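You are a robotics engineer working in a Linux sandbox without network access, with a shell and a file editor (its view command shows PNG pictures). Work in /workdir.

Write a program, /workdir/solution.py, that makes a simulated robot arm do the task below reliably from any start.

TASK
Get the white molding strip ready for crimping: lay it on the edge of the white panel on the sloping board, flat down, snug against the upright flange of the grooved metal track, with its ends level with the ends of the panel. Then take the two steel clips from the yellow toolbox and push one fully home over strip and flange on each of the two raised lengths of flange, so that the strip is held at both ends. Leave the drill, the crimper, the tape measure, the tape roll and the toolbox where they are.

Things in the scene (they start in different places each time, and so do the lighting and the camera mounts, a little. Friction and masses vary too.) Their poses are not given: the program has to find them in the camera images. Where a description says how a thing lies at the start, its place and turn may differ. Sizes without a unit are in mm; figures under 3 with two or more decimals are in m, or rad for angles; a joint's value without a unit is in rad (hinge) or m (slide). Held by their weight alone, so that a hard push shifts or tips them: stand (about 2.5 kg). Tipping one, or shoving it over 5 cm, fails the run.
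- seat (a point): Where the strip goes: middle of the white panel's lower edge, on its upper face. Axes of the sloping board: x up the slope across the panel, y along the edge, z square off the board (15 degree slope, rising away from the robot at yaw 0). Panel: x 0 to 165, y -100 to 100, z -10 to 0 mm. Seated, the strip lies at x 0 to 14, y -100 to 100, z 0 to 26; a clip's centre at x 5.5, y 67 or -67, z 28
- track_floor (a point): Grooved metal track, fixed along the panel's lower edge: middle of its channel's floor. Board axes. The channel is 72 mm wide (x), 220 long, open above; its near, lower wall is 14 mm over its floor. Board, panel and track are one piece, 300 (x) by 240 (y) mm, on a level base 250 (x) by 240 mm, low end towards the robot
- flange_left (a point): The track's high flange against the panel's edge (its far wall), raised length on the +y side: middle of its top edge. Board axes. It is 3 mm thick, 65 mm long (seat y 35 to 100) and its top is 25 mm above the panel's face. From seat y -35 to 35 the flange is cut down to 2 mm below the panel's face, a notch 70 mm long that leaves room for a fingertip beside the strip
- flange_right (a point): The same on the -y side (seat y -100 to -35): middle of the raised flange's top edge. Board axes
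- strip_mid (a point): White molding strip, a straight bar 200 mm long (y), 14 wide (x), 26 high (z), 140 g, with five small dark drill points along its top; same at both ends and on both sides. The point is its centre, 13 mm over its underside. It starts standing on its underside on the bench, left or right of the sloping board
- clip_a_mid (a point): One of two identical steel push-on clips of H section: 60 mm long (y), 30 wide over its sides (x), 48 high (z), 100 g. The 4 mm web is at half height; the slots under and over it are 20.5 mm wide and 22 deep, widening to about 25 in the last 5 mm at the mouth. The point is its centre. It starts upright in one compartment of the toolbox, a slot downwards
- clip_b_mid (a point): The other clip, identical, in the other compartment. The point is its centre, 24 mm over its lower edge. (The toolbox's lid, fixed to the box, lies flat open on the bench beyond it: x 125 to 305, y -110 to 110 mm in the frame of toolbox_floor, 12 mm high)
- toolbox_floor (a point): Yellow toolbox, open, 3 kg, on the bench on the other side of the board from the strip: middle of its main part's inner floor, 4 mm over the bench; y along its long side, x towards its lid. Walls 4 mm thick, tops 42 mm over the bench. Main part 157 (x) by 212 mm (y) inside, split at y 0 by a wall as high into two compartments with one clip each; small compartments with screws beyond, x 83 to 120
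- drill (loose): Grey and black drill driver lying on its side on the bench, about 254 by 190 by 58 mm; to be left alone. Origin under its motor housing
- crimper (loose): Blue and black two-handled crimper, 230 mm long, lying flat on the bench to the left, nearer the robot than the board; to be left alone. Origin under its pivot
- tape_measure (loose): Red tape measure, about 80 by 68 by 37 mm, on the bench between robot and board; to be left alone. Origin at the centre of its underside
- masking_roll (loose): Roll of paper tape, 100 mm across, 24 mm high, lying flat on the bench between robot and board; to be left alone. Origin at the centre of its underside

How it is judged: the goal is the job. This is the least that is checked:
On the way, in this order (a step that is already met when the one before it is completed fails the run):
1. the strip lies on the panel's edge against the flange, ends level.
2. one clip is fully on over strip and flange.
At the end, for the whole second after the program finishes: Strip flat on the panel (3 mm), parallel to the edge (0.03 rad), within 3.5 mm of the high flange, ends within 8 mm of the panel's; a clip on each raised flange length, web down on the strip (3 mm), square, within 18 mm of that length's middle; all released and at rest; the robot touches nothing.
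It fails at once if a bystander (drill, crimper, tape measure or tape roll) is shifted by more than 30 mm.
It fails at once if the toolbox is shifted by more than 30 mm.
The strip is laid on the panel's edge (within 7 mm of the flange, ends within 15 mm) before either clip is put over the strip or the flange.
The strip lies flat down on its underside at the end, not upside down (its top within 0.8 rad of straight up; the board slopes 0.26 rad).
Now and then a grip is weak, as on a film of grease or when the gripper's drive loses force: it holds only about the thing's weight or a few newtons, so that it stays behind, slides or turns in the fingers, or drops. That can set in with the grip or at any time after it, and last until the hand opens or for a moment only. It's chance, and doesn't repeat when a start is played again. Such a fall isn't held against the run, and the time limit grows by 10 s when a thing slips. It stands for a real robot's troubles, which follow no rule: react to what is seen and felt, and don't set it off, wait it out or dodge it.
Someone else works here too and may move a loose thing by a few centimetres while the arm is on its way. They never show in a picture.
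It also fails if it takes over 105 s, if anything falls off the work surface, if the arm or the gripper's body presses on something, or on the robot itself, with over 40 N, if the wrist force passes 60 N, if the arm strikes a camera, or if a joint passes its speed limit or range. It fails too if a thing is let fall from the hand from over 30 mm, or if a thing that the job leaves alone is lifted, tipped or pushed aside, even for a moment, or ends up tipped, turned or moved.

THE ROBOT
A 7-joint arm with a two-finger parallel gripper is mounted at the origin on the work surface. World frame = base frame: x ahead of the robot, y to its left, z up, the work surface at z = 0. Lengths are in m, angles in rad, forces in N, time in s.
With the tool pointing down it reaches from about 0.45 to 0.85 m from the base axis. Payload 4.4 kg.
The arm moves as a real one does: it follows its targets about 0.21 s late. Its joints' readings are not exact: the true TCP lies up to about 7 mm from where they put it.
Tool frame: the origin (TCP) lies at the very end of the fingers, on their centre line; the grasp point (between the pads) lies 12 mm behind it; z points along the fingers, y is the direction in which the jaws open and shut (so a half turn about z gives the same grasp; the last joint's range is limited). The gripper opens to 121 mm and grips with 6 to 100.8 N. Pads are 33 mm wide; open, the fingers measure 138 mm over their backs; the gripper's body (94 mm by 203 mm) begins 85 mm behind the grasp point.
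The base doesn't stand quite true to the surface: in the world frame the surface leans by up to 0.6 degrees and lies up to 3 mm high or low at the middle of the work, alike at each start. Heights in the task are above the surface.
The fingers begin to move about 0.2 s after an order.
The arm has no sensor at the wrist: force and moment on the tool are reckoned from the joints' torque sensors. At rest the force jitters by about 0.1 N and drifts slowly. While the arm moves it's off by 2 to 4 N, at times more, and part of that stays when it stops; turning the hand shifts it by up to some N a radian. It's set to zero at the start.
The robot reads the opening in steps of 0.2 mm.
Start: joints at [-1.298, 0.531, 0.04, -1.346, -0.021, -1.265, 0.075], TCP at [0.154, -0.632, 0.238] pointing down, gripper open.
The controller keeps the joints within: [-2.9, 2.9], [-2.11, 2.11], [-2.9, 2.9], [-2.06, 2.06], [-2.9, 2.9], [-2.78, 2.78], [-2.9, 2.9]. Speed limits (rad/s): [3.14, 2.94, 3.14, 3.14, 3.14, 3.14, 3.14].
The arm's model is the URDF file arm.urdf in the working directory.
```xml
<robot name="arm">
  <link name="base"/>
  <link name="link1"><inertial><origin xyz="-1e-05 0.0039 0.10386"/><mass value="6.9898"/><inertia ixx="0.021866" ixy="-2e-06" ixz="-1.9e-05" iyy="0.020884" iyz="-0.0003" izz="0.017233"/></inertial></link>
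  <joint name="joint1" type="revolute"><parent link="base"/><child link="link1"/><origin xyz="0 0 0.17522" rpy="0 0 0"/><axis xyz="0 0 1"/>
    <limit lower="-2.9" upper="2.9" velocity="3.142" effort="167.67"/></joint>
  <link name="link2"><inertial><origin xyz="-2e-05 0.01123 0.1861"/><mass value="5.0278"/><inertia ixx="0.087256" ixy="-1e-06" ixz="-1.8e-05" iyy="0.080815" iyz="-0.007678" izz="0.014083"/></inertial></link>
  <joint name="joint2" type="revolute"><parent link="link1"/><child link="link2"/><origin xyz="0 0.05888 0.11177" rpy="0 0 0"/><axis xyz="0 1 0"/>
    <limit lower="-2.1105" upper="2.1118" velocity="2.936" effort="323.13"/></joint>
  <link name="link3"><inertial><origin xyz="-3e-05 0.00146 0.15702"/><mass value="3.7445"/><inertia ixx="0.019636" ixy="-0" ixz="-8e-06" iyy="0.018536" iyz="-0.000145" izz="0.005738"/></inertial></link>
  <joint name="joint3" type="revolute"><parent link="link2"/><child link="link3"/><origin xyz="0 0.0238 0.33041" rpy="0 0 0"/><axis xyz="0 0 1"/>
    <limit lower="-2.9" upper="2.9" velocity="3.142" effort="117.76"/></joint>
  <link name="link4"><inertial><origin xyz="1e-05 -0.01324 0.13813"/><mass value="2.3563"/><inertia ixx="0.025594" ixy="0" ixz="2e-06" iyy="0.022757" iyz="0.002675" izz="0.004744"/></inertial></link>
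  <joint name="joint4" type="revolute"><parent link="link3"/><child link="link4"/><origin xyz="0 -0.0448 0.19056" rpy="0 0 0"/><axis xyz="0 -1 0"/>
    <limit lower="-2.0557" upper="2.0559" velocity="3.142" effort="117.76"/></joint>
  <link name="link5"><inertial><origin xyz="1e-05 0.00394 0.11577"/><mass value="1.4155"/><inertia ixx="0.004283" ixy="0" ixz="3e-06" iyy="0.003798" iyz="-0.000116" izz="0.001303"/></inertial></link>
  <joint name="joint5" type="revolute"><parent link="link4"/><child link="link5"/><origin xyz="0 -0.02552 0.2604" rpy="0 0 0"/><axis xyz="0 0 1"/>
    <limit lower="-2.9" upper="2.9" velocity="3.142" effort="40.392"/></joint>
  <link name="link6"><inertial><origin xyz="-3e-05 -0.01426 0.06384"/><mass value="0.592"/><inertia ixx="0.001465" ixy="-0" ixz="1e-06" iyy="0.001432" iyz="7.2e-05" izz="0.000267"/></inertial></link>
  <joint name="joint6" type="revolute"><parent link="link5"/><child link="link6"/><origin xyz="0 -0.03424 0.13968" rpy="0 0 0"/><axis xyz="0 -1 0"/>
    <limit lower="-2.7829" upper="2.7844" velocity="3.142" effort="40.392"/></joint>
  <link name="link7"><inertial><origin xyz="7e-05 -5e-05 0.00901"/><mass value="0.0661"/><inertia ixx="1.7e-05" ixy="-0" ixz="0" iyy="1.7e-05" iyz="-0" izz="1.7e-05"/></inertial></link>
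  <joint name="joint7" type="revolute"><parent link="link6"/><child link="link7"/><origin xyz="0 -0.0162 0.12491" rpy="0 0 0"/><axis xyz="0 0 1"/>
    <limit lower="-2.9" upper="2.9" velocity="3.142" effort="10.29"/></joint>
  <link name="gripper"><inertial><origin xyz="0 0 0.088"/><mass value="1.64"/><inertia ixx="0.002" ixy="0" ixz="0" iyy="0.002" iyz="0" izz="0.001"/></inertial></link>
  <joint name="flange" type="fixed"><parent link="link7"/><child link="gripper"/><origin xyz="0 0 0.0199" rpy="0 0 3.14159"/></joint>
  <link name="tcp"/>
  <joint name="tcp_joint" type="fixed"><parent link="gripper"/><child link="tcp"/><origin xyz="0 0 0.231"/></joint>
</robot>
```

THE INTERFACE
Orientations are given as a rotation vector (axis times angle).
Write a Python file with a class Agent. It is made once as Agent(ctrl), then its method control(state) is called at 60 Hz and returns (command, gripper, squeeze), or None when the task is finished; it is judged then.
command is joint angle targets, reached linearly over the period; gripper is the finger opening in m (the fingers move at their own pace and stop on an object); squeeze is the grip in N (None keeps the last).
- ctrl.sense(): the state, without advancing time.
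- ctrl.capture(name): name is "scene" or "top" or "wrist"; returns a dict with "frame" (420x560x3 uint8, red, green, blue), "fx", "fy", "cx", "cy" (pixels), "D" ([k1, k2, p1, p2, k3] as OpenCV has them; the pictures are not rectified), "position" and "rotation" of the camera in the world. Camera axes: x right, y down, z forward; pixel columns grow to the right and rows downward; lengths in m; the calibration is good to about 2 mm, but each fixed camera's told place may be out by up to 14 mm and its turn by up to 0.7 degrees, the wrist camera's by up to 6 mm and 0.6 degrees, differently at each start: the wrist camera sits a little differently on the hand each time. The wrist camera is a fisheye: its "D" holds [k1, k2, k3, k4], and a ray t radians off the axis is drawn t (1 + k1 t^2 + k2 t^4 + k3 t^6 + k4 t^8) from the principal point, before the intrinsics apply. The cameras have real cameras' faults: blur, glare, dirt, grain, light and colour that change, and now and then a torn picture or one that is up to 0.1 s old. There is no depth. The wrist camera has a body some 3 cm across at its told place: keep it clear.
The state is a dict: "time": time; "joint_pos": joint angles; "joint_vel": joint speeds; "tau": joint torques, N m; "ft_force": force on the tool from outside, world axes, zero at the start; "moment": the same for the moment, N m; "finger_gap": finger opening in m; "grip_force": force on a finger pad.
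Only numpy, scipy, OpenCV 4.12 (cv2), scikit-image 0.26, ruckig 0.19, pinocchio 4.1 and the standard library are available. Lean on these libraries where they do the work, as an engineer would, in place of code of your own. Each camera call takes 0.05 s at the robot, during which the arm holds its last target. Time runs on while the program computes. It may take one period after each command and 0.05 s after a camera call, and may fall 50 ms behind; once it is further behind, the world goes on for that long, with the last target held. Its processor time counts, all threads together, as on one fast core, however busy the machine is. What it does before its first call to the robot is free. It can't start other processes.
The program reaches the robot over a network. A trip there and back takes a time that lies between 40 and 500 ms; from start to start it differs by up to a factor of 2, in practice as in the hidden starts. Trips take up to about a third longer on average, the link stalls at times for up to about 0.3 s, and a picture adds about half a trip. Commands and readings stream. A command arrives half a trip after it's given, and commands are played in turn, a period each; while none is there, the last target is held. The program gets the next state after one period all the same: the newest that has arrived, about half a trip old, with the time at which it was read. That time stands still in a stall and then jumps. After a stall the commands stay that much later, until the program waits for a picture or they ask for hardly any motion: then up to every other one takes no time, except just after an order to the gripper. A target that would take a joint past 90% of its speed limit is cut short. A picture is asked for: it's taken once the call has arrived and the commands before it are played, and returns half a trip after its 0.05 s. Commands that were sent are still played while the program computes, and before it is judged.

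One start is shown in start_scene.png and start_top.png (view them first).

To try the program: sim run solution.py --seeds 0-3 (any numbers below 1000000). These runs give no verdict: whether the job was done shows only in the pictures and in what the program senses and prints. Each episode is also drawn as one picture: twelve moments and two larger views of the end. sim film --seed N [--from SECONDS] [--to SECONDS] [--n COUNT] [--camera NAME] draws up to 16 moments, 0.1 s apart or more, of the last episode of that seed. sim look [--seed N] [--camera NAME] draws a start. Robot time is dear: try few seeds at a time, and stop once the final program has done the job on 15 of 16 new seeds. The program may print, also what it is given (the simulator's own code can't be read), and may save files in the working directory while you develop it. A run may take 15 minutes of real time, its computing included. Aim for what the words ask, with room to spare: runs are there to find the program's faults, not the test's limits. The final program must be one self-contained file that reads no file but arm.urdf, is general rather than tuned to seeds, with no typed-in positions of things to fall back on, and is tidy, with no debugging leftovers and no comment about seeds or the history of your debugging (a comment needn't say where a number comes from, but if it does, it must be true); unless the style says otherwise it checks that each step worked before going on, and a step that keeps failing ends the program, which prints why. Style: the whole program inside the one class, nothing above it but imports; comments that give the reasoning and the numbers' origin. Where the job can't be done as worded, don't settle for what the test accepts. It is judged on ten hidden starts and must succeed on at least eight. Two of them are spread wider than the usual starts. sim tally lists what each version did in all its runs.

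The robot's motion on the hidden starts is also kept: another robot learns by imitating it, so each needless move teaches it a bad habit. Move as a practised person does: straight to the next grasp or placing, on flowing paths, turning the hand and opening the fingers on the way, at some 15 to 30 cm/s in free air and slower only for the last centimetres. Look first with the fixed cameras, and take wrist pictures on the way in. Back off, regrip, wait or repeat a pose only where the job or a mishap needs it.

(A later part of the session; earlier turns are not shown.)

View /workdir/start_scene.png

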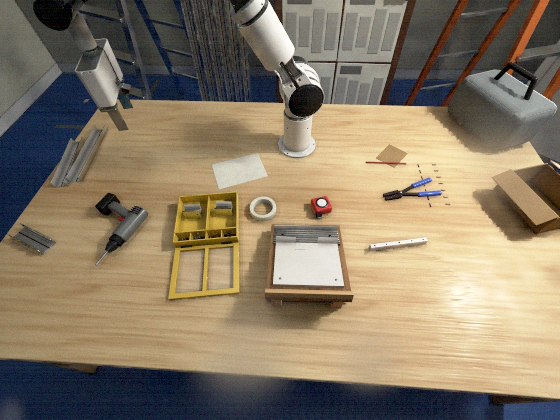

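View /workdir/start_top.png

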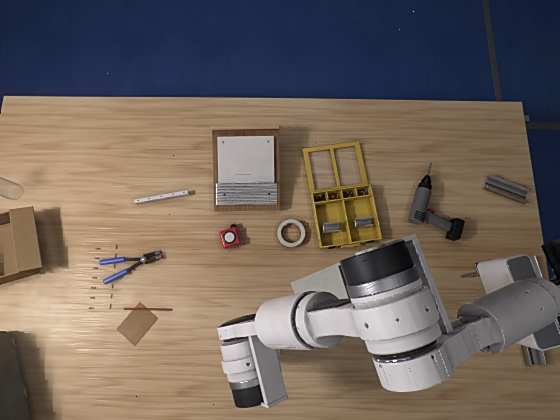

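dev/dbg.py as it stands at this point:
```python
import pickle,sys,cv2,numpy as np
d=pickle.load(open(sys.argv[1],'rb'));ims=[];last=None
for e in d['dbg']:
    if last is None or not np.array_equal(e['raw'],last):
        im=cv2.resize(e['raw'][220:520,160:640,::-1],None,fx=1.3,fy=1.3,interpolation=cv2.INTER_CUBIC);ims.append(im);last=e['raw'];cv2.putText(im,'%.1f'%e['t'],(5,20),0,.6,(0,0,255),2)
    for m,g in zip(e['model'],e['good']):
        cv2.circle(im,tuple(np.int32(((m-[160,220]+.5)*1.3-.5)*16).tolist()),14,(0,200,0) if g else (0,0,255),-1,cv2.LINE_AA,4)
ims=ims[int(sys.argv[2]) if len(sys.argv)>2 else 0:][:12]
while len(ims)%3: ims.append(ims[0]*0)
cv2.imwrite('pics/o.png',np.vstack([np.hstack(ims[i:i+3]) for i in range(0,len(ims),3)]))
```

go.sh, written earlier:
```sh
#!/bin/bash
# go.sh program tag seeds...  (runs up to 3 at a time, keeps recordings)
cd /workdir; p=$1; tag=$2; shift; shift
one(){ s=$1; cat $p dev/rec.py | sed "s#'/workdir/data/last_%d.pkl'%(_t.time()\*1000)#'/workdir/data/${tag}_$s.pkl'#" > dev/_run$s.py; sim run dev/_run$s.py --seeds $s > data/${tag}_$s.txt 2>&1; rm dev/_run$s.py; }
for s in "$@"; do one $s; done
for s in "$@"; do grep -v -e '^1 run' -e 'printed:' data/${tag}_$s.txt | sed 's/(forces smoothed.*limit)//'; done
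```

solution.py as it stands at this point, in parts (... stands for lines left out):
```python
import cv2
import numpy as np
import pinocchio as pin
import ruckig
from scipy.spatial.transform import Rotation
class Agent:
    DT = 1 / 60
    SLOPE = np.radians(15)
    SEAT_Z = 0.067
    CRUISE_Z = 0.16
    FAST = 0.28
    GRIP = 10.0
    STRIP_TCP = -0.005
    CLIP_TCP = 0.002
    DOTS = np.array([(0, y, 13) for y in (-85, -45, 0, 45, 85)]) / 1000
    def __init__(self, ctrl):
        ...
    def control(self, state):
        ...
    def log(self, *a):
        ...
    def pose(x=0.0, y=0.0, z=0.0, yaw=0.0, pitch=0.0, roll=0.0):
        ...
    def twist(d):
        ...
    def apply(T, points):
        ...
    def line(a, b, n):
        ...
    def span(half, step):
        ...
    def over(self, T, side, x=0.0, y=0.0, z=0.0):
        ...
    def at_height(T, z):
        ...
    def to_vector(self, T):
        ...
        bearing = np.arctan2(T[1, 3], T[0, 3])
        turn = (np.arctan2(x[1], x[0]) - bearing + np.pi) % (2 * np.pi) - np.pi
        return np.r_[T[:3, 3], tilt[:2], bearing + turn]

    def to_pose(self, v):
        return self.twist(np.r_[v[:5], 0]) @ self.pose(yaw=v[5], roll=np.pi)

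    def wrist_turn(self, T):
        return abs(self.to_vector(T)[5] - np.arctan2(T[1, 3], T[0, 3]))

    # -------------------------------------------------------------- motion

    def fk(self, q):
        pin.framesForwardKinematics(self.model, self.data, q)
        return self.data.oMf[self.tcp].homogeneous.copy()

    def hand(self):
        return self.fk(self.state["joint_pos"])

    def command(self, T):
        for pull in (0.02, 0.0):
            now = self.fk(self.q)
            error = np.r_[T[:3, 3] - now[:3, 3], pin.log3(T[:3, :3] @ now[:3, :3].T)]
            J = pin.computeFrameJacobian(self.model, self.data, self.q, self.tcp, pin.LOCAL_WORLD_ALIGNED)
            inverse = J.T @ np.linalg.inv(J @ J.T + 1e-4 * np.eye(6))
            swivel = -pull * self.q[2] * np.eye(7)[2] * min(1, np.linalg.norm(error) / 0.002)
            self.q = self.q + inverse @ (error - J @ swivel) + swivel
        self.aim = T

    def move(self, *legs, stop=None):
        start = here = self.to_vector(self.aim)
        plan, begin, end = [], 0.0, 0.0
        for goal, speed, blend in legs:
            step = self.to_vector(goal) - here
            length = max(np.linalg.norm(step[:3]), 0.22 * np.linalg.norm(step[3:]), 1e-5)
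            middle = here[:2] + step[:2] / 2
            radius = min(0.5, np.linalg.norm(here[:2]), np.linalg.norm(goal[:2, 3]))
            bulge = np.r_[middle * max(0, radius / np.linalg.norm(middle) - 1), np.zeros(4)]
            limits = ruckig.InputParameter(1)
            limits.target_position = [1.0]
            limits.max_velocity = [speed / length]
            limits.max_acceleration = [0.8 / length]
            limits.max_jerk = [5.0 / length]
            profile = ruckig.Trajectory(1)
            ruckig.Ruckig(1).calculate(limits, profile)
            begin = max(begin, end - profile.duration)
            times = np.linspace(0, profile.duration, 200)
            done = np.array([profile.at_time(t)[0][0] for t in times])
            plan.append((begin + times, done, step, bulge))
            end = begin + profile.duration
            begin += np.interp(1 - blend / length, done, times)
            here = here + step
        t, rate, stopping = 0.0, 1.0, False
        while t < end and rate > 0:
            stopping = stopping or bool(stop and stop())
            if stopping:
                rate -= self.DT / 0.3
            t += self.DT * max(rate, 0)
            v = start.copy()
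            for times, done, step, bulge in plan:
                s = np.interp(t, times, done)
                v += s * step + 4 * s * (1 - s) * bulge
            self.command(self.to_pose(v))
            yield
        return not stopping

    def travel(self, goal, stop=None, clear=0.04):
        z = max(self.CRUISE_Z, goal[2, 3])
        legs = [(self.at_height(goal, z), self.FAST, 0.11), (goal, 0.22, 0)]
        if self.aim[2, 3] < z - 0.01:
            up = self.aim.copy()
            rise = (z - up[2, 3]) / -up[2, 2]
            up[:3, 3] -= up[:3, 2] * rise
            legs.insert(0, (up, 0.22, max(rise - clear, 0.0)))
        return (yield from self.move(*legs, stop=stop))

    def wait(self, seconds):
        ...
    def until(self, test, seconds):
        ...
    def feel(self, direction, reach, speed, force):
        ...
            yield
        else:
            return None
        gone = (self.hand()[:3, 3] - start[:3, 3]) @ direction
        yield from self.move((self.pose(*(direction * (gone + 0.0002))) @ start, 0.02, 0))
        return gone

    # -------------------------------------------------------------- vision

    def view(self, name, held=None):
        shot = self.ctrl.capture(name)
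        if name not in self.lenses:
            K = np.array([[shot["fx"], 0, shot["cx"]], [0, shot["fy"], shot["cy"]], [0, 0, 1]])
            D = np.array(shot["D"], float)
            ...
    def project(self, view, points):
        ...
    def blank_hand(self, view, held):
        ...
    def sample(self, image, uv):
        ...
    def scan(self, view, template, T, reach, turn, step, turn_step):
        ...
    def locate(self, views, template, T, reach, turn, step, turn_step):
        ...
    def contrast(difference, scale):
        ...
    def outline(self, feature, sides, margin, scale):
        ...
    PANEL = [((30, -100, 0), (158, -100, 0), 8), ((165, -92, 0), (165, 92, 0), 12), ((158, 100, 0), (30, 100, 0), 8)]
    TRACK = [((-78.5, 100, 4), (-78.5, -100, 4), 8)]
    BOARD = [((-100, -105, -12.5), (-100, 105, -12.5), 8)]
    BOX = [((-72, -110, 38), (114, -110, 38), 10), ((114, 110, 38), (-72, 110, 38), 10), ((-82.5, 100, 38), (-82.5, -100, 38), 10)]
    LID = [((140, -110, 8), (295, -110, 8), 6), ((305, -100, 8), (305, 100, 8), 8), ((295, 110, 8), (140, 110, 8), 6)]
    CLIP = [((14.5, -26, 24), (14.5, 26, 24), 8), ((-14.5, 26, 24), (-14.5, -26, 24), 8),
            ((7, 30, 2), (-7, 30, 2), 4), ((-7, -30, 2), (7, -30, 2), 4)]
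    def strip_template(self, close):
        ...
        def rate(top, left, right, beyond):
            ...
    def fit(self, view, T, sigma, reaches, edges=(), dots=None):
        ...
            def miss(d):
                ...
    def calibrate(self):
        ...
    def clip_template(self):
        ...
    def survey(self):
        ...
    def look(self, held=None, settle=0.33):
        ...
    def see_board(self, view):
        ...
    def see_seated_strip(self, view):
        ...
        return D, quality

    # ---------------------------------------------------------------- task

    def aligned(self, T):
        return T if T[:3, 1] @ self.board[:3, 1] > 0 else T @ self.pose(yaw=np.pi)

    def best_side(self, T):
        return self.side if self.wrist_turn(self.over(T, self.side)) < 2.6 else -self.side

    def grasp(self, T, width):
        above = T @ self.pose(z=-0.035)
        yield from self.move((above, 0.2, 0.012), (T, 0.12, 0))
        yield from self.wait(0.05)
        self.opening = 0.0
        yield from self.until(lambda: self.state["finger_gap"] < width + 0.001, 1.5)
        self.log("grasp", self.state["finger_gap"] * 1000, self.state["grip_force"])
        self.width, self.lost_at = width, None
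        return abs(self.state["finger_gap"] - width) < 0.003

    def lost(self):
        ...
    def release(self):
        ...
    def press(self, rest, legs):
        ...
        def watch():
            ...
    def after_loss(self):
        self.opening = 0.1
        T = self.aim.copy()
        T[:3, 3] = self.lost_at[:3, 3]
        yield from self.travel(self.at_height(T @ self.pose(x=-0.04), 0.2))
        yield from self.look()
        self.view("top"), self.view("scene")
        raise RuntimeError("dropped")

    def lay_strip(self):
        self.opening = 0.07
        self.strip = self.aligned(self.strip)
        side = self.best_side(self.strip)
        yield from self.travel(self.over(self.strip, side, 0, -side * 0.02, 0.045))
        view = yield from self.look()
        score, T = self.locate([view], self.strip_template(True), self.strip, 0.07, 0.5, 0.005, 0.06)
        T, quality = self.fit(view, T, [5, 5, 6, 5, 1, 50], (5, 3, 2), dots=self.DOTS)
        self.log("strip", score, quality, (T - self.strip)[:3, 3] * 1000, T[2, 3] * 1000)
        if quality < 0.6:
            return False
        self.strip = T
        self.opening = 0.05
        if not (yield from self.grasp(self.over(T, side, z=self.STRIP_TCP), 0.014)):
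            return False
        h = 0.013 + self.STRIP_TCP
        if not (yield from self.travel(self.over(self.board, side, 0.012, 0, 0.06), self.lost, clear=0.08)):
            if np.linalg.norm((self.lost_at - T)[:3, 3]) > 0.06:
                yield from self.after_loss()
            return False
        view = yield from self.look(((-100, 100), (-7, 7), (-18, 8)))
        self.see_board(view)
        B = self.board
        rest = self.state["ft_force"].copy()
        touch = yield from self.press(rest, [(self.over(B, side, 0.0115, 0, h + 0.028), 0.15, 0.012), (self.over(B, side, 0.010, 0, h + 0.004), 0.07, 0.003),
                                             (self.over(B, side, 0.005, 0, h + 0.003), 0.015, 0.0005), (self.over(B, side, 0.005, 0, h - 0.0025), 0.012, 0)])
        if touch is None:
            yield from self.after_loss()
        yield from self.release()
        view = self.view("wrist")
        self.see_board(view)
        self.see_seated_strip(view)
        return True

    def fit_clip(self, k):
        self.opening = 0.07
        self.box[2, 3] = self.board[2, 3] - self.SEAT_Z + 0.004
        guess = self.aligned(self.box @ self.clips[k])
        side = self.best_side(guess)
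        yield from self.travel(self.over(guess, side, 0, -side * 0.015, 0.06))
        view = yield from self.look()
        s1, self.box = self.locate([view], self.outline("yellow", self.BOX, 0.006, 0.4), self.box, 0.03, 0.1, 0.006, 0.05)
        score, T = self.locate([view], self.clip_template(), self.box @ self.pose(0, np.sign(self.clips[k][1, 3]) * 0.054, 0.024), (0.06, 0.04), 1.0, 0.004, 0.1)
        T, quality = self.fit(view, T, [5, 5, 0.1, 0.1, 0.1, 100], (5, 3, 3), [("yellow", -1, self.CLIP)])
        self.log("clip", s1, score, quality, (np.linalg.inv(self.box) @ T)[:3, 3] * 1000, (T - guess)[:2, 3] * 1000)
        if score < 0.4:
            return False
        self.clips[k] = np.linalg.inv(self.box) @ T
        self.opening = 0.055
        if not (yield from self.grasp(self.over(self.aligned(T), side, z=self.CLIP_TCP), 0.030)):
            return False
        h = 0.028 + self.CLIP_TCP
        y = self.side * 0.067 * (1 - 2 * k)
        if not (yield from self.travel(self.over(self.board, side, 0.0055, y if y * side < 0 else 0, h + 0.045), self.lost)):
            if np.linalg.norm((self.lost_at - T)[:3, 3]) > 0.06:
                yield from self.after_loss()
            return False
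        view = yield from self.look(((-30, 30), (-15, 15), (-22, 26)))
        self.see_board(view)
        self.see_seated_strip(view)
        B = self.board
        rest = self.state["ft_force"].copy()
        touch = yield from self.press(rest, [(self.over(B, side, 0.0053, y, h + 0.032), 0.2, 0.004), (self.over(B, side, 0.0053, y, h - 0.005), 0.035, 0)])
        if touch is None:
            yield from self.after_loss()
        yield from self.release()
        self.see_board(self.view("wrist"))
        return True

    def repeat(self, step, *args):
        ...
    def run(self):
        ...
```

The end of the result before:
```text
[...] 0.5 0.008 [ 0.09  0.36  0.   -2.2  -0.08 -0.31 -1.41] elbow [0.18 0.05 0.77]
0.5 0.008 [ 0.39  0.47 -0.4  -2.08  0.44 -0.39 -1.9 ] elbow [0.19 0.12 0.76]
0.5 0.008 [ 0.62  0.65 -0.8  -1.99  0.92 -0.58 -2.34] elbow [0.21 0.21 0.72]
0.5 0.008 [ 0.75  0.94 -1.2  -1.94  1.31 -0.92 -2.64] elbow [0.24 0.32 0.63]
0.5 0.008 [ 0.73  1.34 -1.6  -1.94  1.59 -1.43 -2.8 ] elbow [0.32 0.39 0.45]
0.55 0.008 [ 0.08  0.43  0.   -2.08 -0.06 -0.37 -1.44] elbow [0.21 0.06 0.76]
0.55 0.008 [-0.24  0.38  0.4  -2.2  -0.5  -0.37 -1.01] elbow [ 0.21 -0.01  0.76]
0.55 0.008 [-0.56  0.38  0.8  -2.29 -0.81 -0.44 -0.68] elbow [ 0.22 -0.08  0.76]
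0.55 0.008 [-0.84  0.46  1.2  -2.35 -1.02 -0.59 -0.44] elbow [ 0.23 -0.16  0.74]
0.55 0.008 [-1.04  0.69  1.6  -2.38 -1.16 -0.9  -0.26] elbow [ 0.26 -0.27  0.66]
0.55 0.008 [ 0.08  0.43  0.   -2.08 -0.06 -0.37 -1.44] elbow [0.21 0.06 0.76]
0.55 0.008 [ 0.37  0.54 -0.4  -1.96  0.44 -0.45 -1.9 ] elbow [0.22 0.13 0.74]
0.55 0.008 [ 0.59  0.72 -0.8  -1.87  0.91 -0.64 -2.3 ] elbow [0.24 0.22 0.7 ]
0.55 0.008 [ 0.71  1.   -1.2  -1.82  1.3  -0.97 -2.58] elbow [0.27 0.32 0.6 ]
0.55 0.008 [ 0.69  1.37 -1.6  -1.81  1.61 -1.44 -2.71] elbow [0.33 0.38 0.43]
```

```bash
cd /workdir; python - <<'E'
s=open('solution.py').read()
a=s.index("    def wrist_turn(");b=s.index("    # -------------------------------------------------------------- motion")
s=s[:a]+s[b:]
a=s.index("    def command(");b=s.index("    def move(")
s=s[:a]+'''    def ik(self, T, swivel, q, rounds):
        q = q.copy()
        q[2] = swivel
        free = [0, 1, 3, 4, 5, 6]
        for _ in range(rounds):
            now = self.fk(q)
            error = np.r_[T[:3, 3] - now[:3, 3], pin.log3(T[:3, :3] @ now[:3, :3].T)]
            J = pin.computeFrameJacobian(self.model, self.data, q, self.tcp, pin.LOCAL_WORLD_ALIGNED)[:, free]
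            q[free] += np.clip(np.linalg.solve(J.T @ J + 1e-5 * np.eye(6), J.T @ error), -0.4, 0.4)
        return q

    def posture(self, T):
        bearing = np.arctan2(T[1, 3], T[0, 3])
        q = self.ik(T, 0.0, np.array([bearing, 0.6, 0, -1.6, 0, -0.9, bearing - self.to_vector(T)[5]]), 8)
        while q[3] < -1.98 and q[2] > -1.15:
            q = self.ik(T, q[2] - 0.1, q, 3)
        reached = np.abs(self.fk(q) - T).max() < 1e-3
        return q if reached and np.all(abs(q) < self.model.upperPositionLimit - [0.1, 0.1, 0.1, 0.01, 0.1, 0.1, 0.15]) else None

    def station(self, T, side, z):
        for side in (side, -side):
            q = self.posture(self.over(T, side, z=z))
            if q is not None:
                return side, q[2]
        raise RuntimeError(f"the place {T[:3, 3].round(2)} is out of the arm's reach")

'''+s[b:]
s=s.replace('''    def move(self, *legs, stop=None):
        start = here = self.to_vector(self.aim)''','''    def move(self, *legs, stop=None, swivel=None):
        start = here = np.r_[self.to_vector(self.aim), self.q[2]]''')
s=s.replace('''            step = self.to_vector(goal) - here
''','''            step = np.r_[self.to_vector(goal), here[6]] - here
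            if swivel is not None and goal is legs[-2][0]:
                step[6] = swivel - here[6]
''').replace("np.zeros(4)]","np.zeros(5)]").replace("            self.command(self.to_pose(v))\n","            self.aim = self.to_pose(v)\n            self.q = self.ik(self.aim, v[6], self.q, 2)\n")
s=s.replace("def travel(self, goal, stop=None","def travel(self, goal, swivel, stop=None").replace("self.move(*legs, stop=stop))","self.move(*legs, stop=stop, swivel=swivel))")
a=s.index("    def feel(");b=s.index("    # -------------------------------------------------------------- vision")
s=s[:a]+s[b:]
a=s.index("    def best_side(");b=s.index("    def grasp(")
s=s[:a]+s[b:]
s=s.replace("side = self.best_side(self.strip)","side, swivel = self.station(self.strip, self.side, self.STRIP_TCP)").replace("-side * 0.02, 0.045))","-side * 0.02, 0.045), swivel)")
s=s.replace("side = self.best_side(guess)","side, swivel = self.station(guess, self.side, self.CLIP_TCP)").replace("-side * 0.015, 0.06))","-side * 0.015, 0.06), swivel)")
s=s.replace("        h = 0.013 + self.STRIP_TCP\n","        h = 0.013 + self.STRIP_TCP\n        side, swivel = self.station(self.board, side, h)\n").replace("0.012, 0, 0.06), self.lost","0.012, 0, 0.06), swivel, self.lost")
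s=s.replace("(1 - 2 * k)\n","(1 - 2 * k)\n        side, swivel = self.station(self.board @ self.pose(y=y), side, h)\n").replace("h + 0.045), self.lost","h + 0.045), swivel, self.lost")
s=s.replace("self.pose(x=-0.04), 0.2))","self.pose(x=-0.04), 0.2), None)")
open('solution.py','w').write(s)
E
time dev/go.sh solution.py c 3 5 6 7 8 9 | grep -v -e board -e grasp -e survey -e drawn
```

```text
seed 3: ran (37.56 s, 0.33 s of it while the program computed)
  peaks : {'wrist_N': 18.95, 'joint_speed': 0.6}; upsets: ['strip was moved 25 mm at 4.9 s']
    0.0 calib 0.91 [-0.59, -0.31, 3.45] [0.4, 1.61, 2.39]
    6.0 strip 0.83 1.0 [-12.3, 21.9, -3.79] 9.21
    13.1 press 5.15 [3.95, 17.9] [3.05, 4.52, 17.87]
    13.6 seated 1.0 [-0.7, -0.27, 0.16] [0.03, -0.0, -6.78]
    16.4 clip 0.33 0.92 0.27 [3.83, 58.97, 24.03] [-11.17, -3.95]
    20.6 seated 0.67 [-0.1, -0.66, -0.01] [-0.0, -0.0, -1.71]
    23.1 press 5.55 [3.98, 18.53] [-2.6, 1.34, 18.52]
    27.0 clip 0.61 0.91 0.6 [0.08, -45.32, 24.03] [-6.23, -1.82]
    31.4 seated 0.5 [-0.27, -1.88, -0.06] [-0.05, -0.0, 25.15]
    33.6 press 5.46 [3.91, 18.63] [-2.19, 0.11, 18.62]
seed 5: ran (36.08 s, 0.33 s of it while the program computed)
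  peaks : {'wrist_N': 20.96, 'joint_speed': 0.3}
    0.0 calib 0.91 [-1.55, 4.81, -0.71] [0.76, -1.57, -4.24]
    4.1 strip 0.73 1.0 [-3.24, -5.78, -1.38] 11.62
    10.8 press 1.91 [1.91, 20.56] [5.44, 0.16, 20.53]
    11.2 seated 1.0 [-0.16, 0.01, -0.08] [-0.02, -0.0, 1.16]
    14.3 clip 0.4 0.93 0.52 [12.41, -48.21, 24.03] [3.02, -0.45]
    18.9 seated 0.67 [-0.22, -0.04, -0.02] [0.02, -0.0, 2.91]
    21.3 press 7.85 [3.77, 18.8] [-2.58, 0.29, 18.8]
    25.5 clip 0.62 0.93 0.54 [-7.99, 55.7, 24.03] [2.54, 1.24]
    30.4 seated 0.83 [0.35, -0.0, 0.07] [-0.05, -0.0, 34.94]
    32.5 press 8.02 [3.87, 21.59] [-6.13, -0.92, 21.59]
seed 6: ran (37.19 s, 0.31 s of it while the program computed)
  peaks : {'wrist_N': 20.35, 'joint_speed': 0.22}
    0.0 calib 0.84 [-2.26, -1.0, 5.61] [2.56, 2.95, 3.68]
    4.8 strip 0.74 1.0 [-3.12, -5.42, -2.11] 10.89
    11.6 press 1.94 [1.94, 10.15] [4.87, -0.82, 10.14]
    12.1 seated 1.0 [0.24, -0.37, -0.16] [0.01, 0.0, -3.62]
    15.2 clip 0.38 0.79 0.54 [13.83, -50.51, 24.03] [9.96, -1.11]
    19.7 seated 0.67 [0.7, 0.1, 0.03] [-0.02, 0.0, -5.14]
    22.3 press 8.67 [3.89, 18.6] [-6.1, 1.83, 18.61]
    26.5 clip 0.63 0.78 0.46 [-13.44, 60.55, 24.01] [-2.82, -1.79]
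    31.2 seated 0.5 [-0.17, -0.36, 0.1] [-0.11, 0.0, -67.13]
    33.4 press 8.46 [3.74, 20.26] [-1.5, 0.58, 20.27]
seed 7: ran (36.07 s, 0.21 s of it while the program computed)
  peaks : {'wrist_N': 18.69, 'joint_speed': 0.26}
    0.0 calib 0.99 [2.14, -0.28, 1.89] [2.5, -4.04, 5.52]
    6.0 strip 0.73 1.0 [8.82, -6.51, -3.53] 9.47
    13.1 press 2.66 [2.66, 12.91] [4.5, 1.37, 12.91]
    13.5 seated 1.0 [-0.45, 0.12, 0.15] [0.01, -0.0, -2.15]
    16.1 clip 0.35 0.91 0.17 [11.73, 54.02, 24.03] [0.31, -10.63]
    20.1 seated 0.67 [-0.23, 0.07, -0.01] [-0.01, -0.0, -2.95]
    22.6 press 4.51 [3.86, 20.17] [-3.12, -0.91, 20.15]
    26.3 clip 0.6 0.91 0.46 [-1.35, -53.39, 24.03] [2.18, -4.87]
    30.4 seated 0.67 [-0.21, -0.21, -0.09] [-0.08, -0.0, 31.68]
    32.5 press 5.43 [3.68, 18.57] [-3.31, 0.64, 18.57]
seed 8: ran (34.83 s, 0.51 s of it while the program computed)
  peaks : {'wrist_N': 18.38, 'joint_speed': 0.26}; upsets: ['strip was moved 16 mm at 3.2 s']
    0.0 calib 0.98 [1.52, -1.36, 2.17] [3.19, -1.31, -6.2]
    3.8 strip 0.68 1.0 [-1.39, 11.3, -1.83] 11.17
    10.6 press 1.46 [1.46, 11.34] [3.59, -0.75, 11.37]
    11.0 seated 1.0 [0.48, 0.36, 0.04] [-0.01, 0.0, -3.41]
    14.1 clip 0.39 0.9 0.5 [-12.06, -52.16, 24.02] [-7.99, 3.74]
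    18.4 seated 0.67 [0.25, 0.29, -0.01] [0.0, 0.0, 0.02]
    20.8 press 4.83 [3.7, 20.75] [-2.32, 2.72, 20.74]
    24.8 clip 0.67 0.9 0.54 [2.31, 55.57, 24.03] [-2.64, -4.01]
    29.3 seated 0.67 [0.22, 1.43, -0.09] [0.06, -0.0, -47.9]
    31.3 press 8.89 [3.96, 19.59] [-5.63, -0.93, 19.67]
seed 9: ran (36.78 s, 0.29 s of it while the program computed)
  peaks : {'wrist_N': 18.72, 'joint_speed': 0.45}; upsets: ['strip was moved 22 mm at 3.6 s']
    0.0 calib 0.98 [-2.51, -1.25, 2.94] [-5.62, -2.2, 0.33]
    4.4 strip 0.67 0.83 [-36.83, -21.82, -2.99] 10.01
    11.1 press 1.47 [1.47, 19.28] [4.05, 1.74, 19.3]
    11.5 seated 0.33 [4.57, -0.65, -0.0] [0.0, 0.01, -0.0]
    14.6 clip 0.35 0.68 0.62 [14.39, -43.55, 24.03] [7.38, -11.71]
    19.1 seated 0.0 [0.01, -0.01, -0.0] [0.0, 0.0, 0.01]
    21.6 press 8.77 [3.87, 17.45] [-0.41, 0.89, 17.45]
    25.9 clip 0.29 0.8 0.69 [6.56, 49.81, 24.03] [4.32, 2.77]
    30.8 seated 0.33 [-1.35, 5.09, -0.0] [-0.0, -0.0, 2.85]
    33.1 press 9.48 [3.65, 18.87] [-1.77, -2.64, 18.88]

real	3m50.718s
user	0m0.231s
sys	0m0.049s
```

```bash
cd /workdir; python dev/dbg.py data/c_9.pkl; cp pics/o.png pics/o2.png; python dev/dbg.py data/c_6.pkl; grep board data/c_9.txt data/c_5.txt data/c_6.txt
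```

View /workdir/pics/o2.png

View /workdir/pics/o.png

```text
data/c_9.txt:    8.9 board 0.97 [-5.03, -7.42, 1.18] [-11.26, -0.28, -19.65] 66.84
data/c_9.txt:    11.5 board 0.98 [0.44, 0.03, 0.28] [-0.83, 2.82, 1.82] 67.22
data/c_9.txt:    19.1 board 1.0 [-0.43, -0.2, -0.22] [-0.29, 0.97, -2.72] 66.9
data/c_9.txt:    22.0 board 0.97 [0.43, -0.12, 0.19] [6.27, -0.52, -1.58] 67.19
data/c_9.txt:    30.8 board 0.97 [-1.44, -0.21, 0.13] [0.45, -6.43, 7.0] 66.95
data/c_9.txt:    33.6 board 0.89 [1.4, 1.61, 0.34] [1.94, 6.26, 6.76] 67.64
data/c_9.txt:    35.0 board 0.98 [-1.1, -0.19, -0.0] [-1.17, -3.31, -7.42] 67.36
data/c_5.txt:    8.5 board 0.93 [1.27, -3.32, -0.01] [-7.1, -5.45, -11.82] 67.32
data/c_5.txt:    11.2 board 0.87 [-0.07, 0.09, -0.13] [0.24, 0.31, 0.89] 67.18
data/c_5.txt:    18.9 board 0.97 [0.13, -0.1, 0.28] [-0.04, 0.58, -1.39] 67.48
data/c_5.txt:    21.8 board 0.91 [0.03, -0.3, -0.31] [2.16, 0.49, 0.26] 67.19
data/c_5.txt:    30.4 board 0.98 [-0.16, 0.14, 0.67] [-2.46, -1.31, 2.88] 67.79
data/c_5.txt:    32.9 board 0.97 [-0.21, 0.44, 0.06] [-3.68, -0.52, -1.58] 67.79
data/c_5.txt:    34.3 board 0.96 [0.05, -0.3, 0.03] [4.74, 0.16, 0.24] 67.84
data/c_6.txt:    9.3 board 0.95 [-3.33, -7.94, -0.22] [-3.45, -1.62, -14.61] 65.93
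data/c_6.txt:    12.1 board 0.95 [0.17, 0.08, -0.12] [-3.28, 0.12, 0.9] 65.86
data/c_6.txt:    19.7 board 0.91 [-0.1, -0.17, -0.45] [2.47, -3.43, -1.26] 65.4
data/c_6.txt:    22.8 board 0.9 [0.23, -0.05, 0.9] [-2.67, 7.75, -2.26] 66.33
data/c_6.txt:    31.2 board 0.93 [-0.21, -0.3, -0.77] [8.14, -6.88, 6.34] 65.54
data/c_6.txt:    33.8 board 0.85 [0.21, -0.29, -0.34] [-1.26, -1.64, 1.84] 65.27
data/c_6.txt:    35.4 board 0.92 [-0.1, 0.48, -0.27] [-1.9, -0.05, -1.69] 64.98
```

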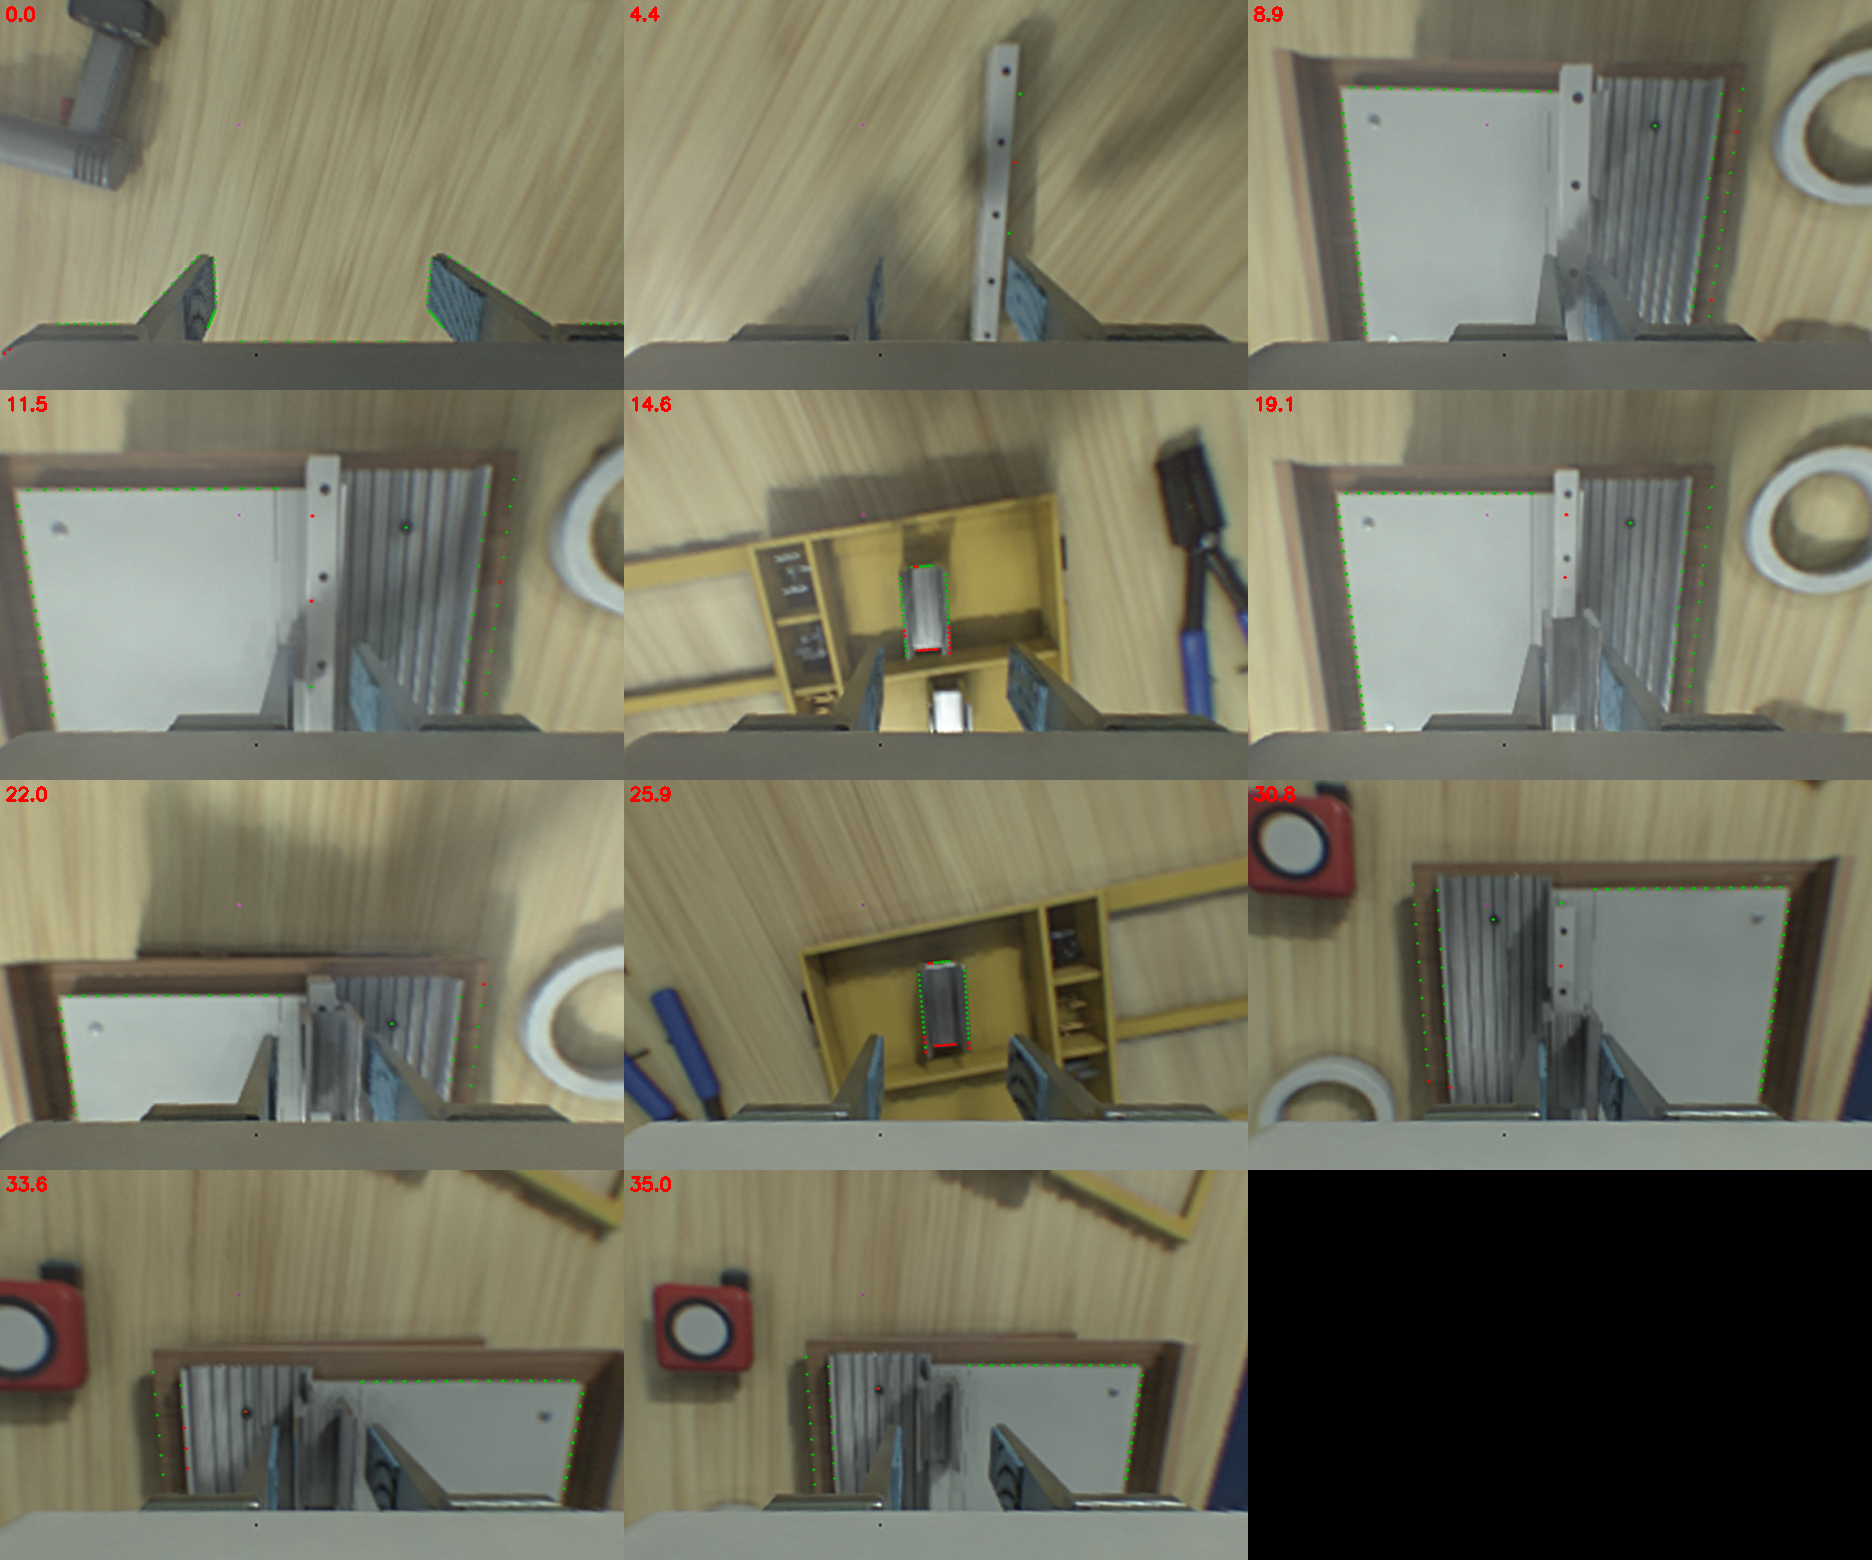

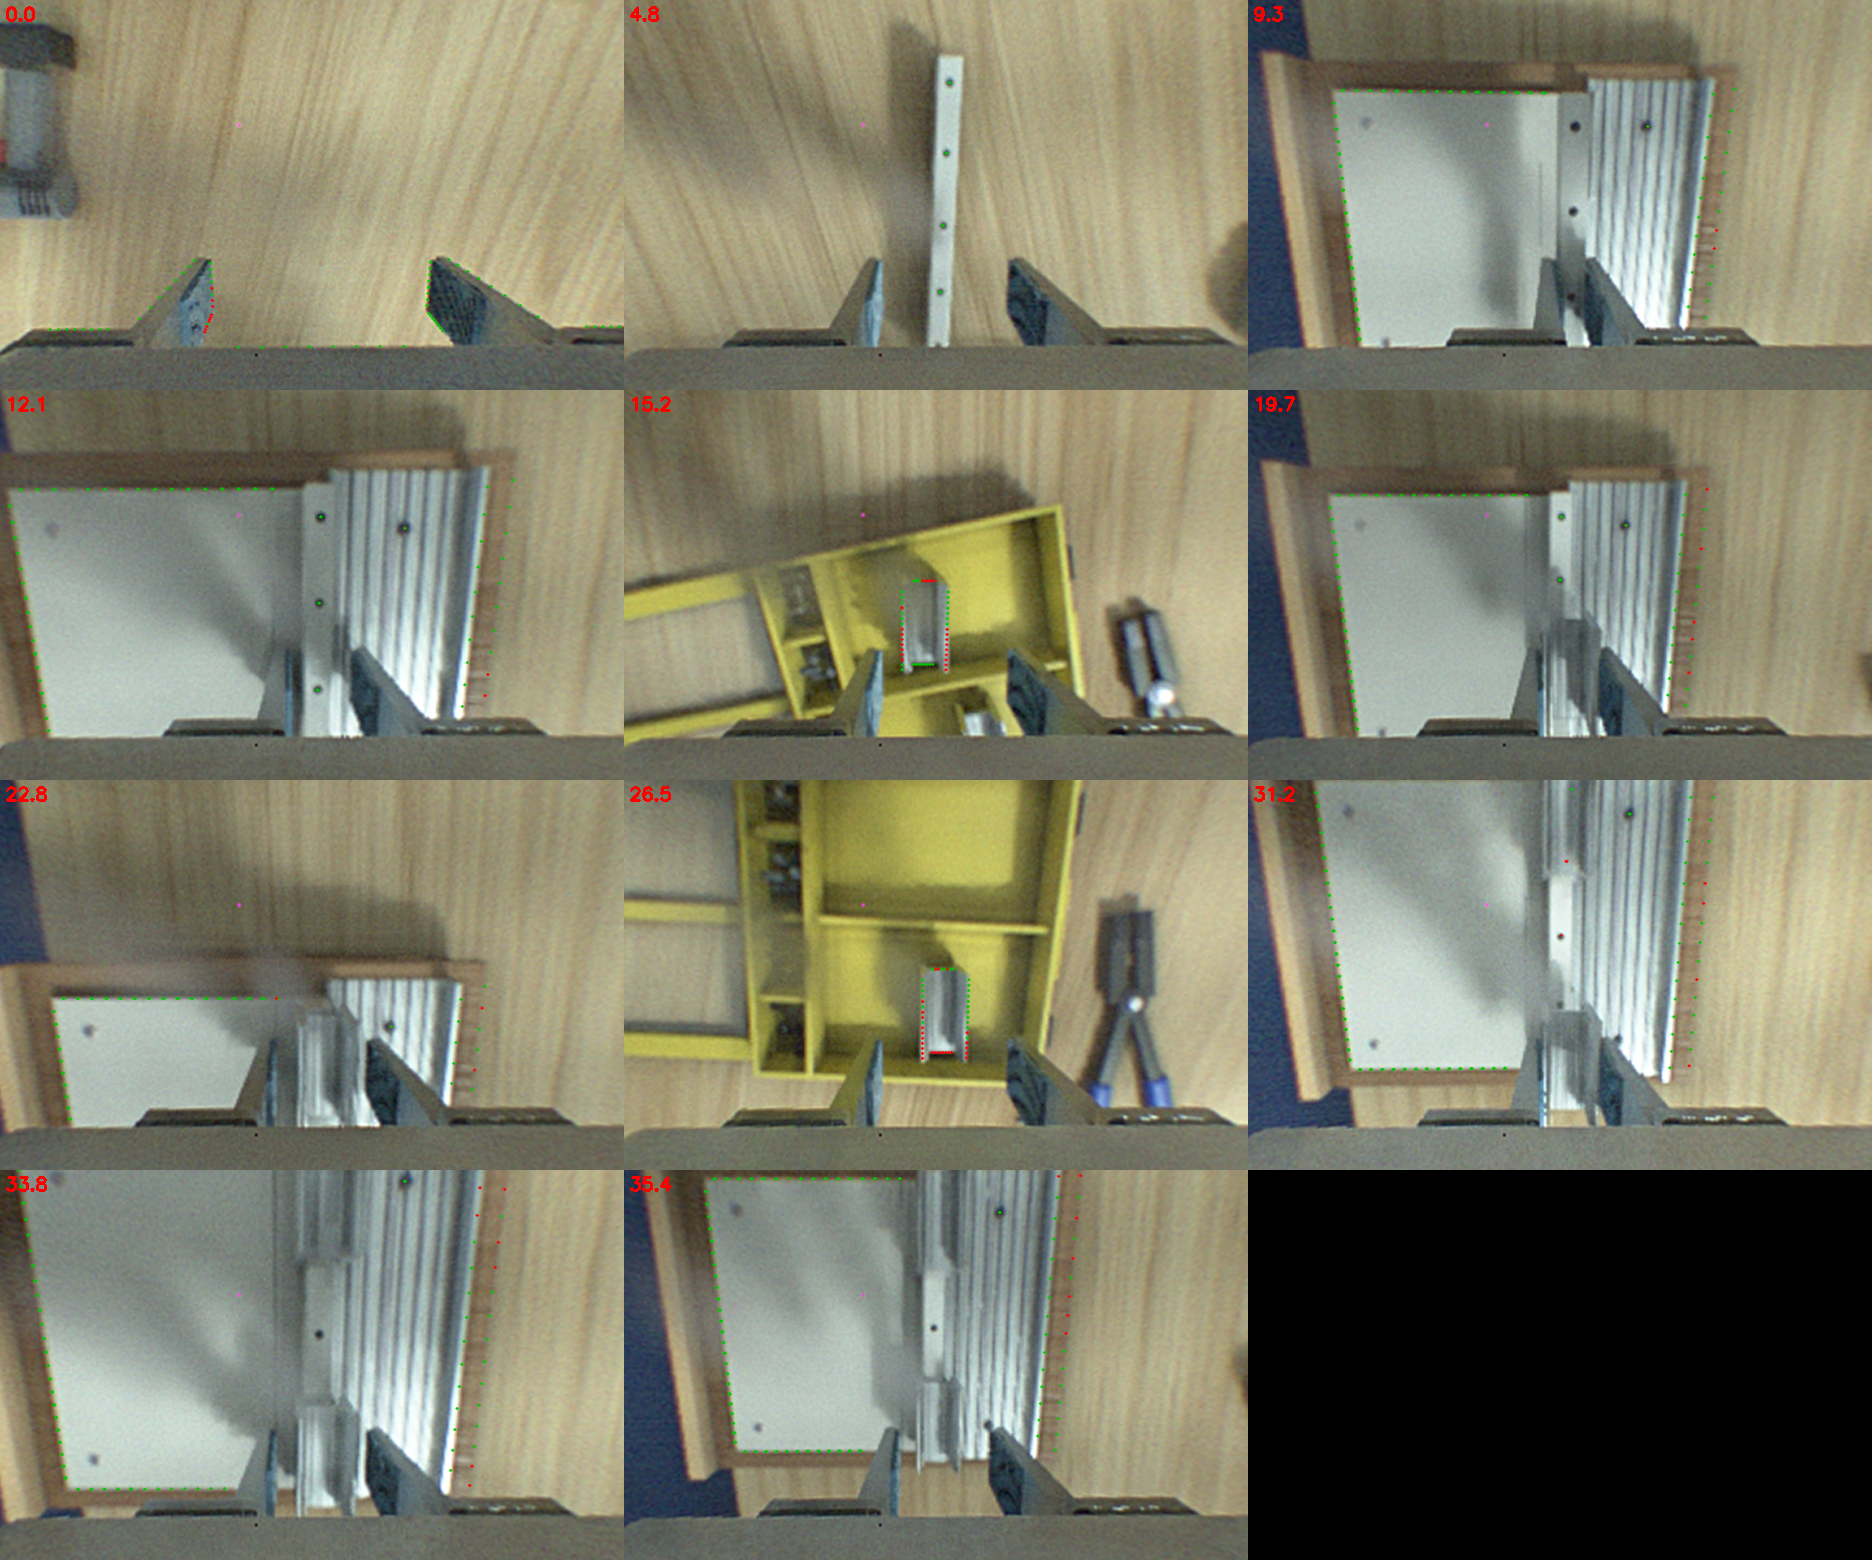

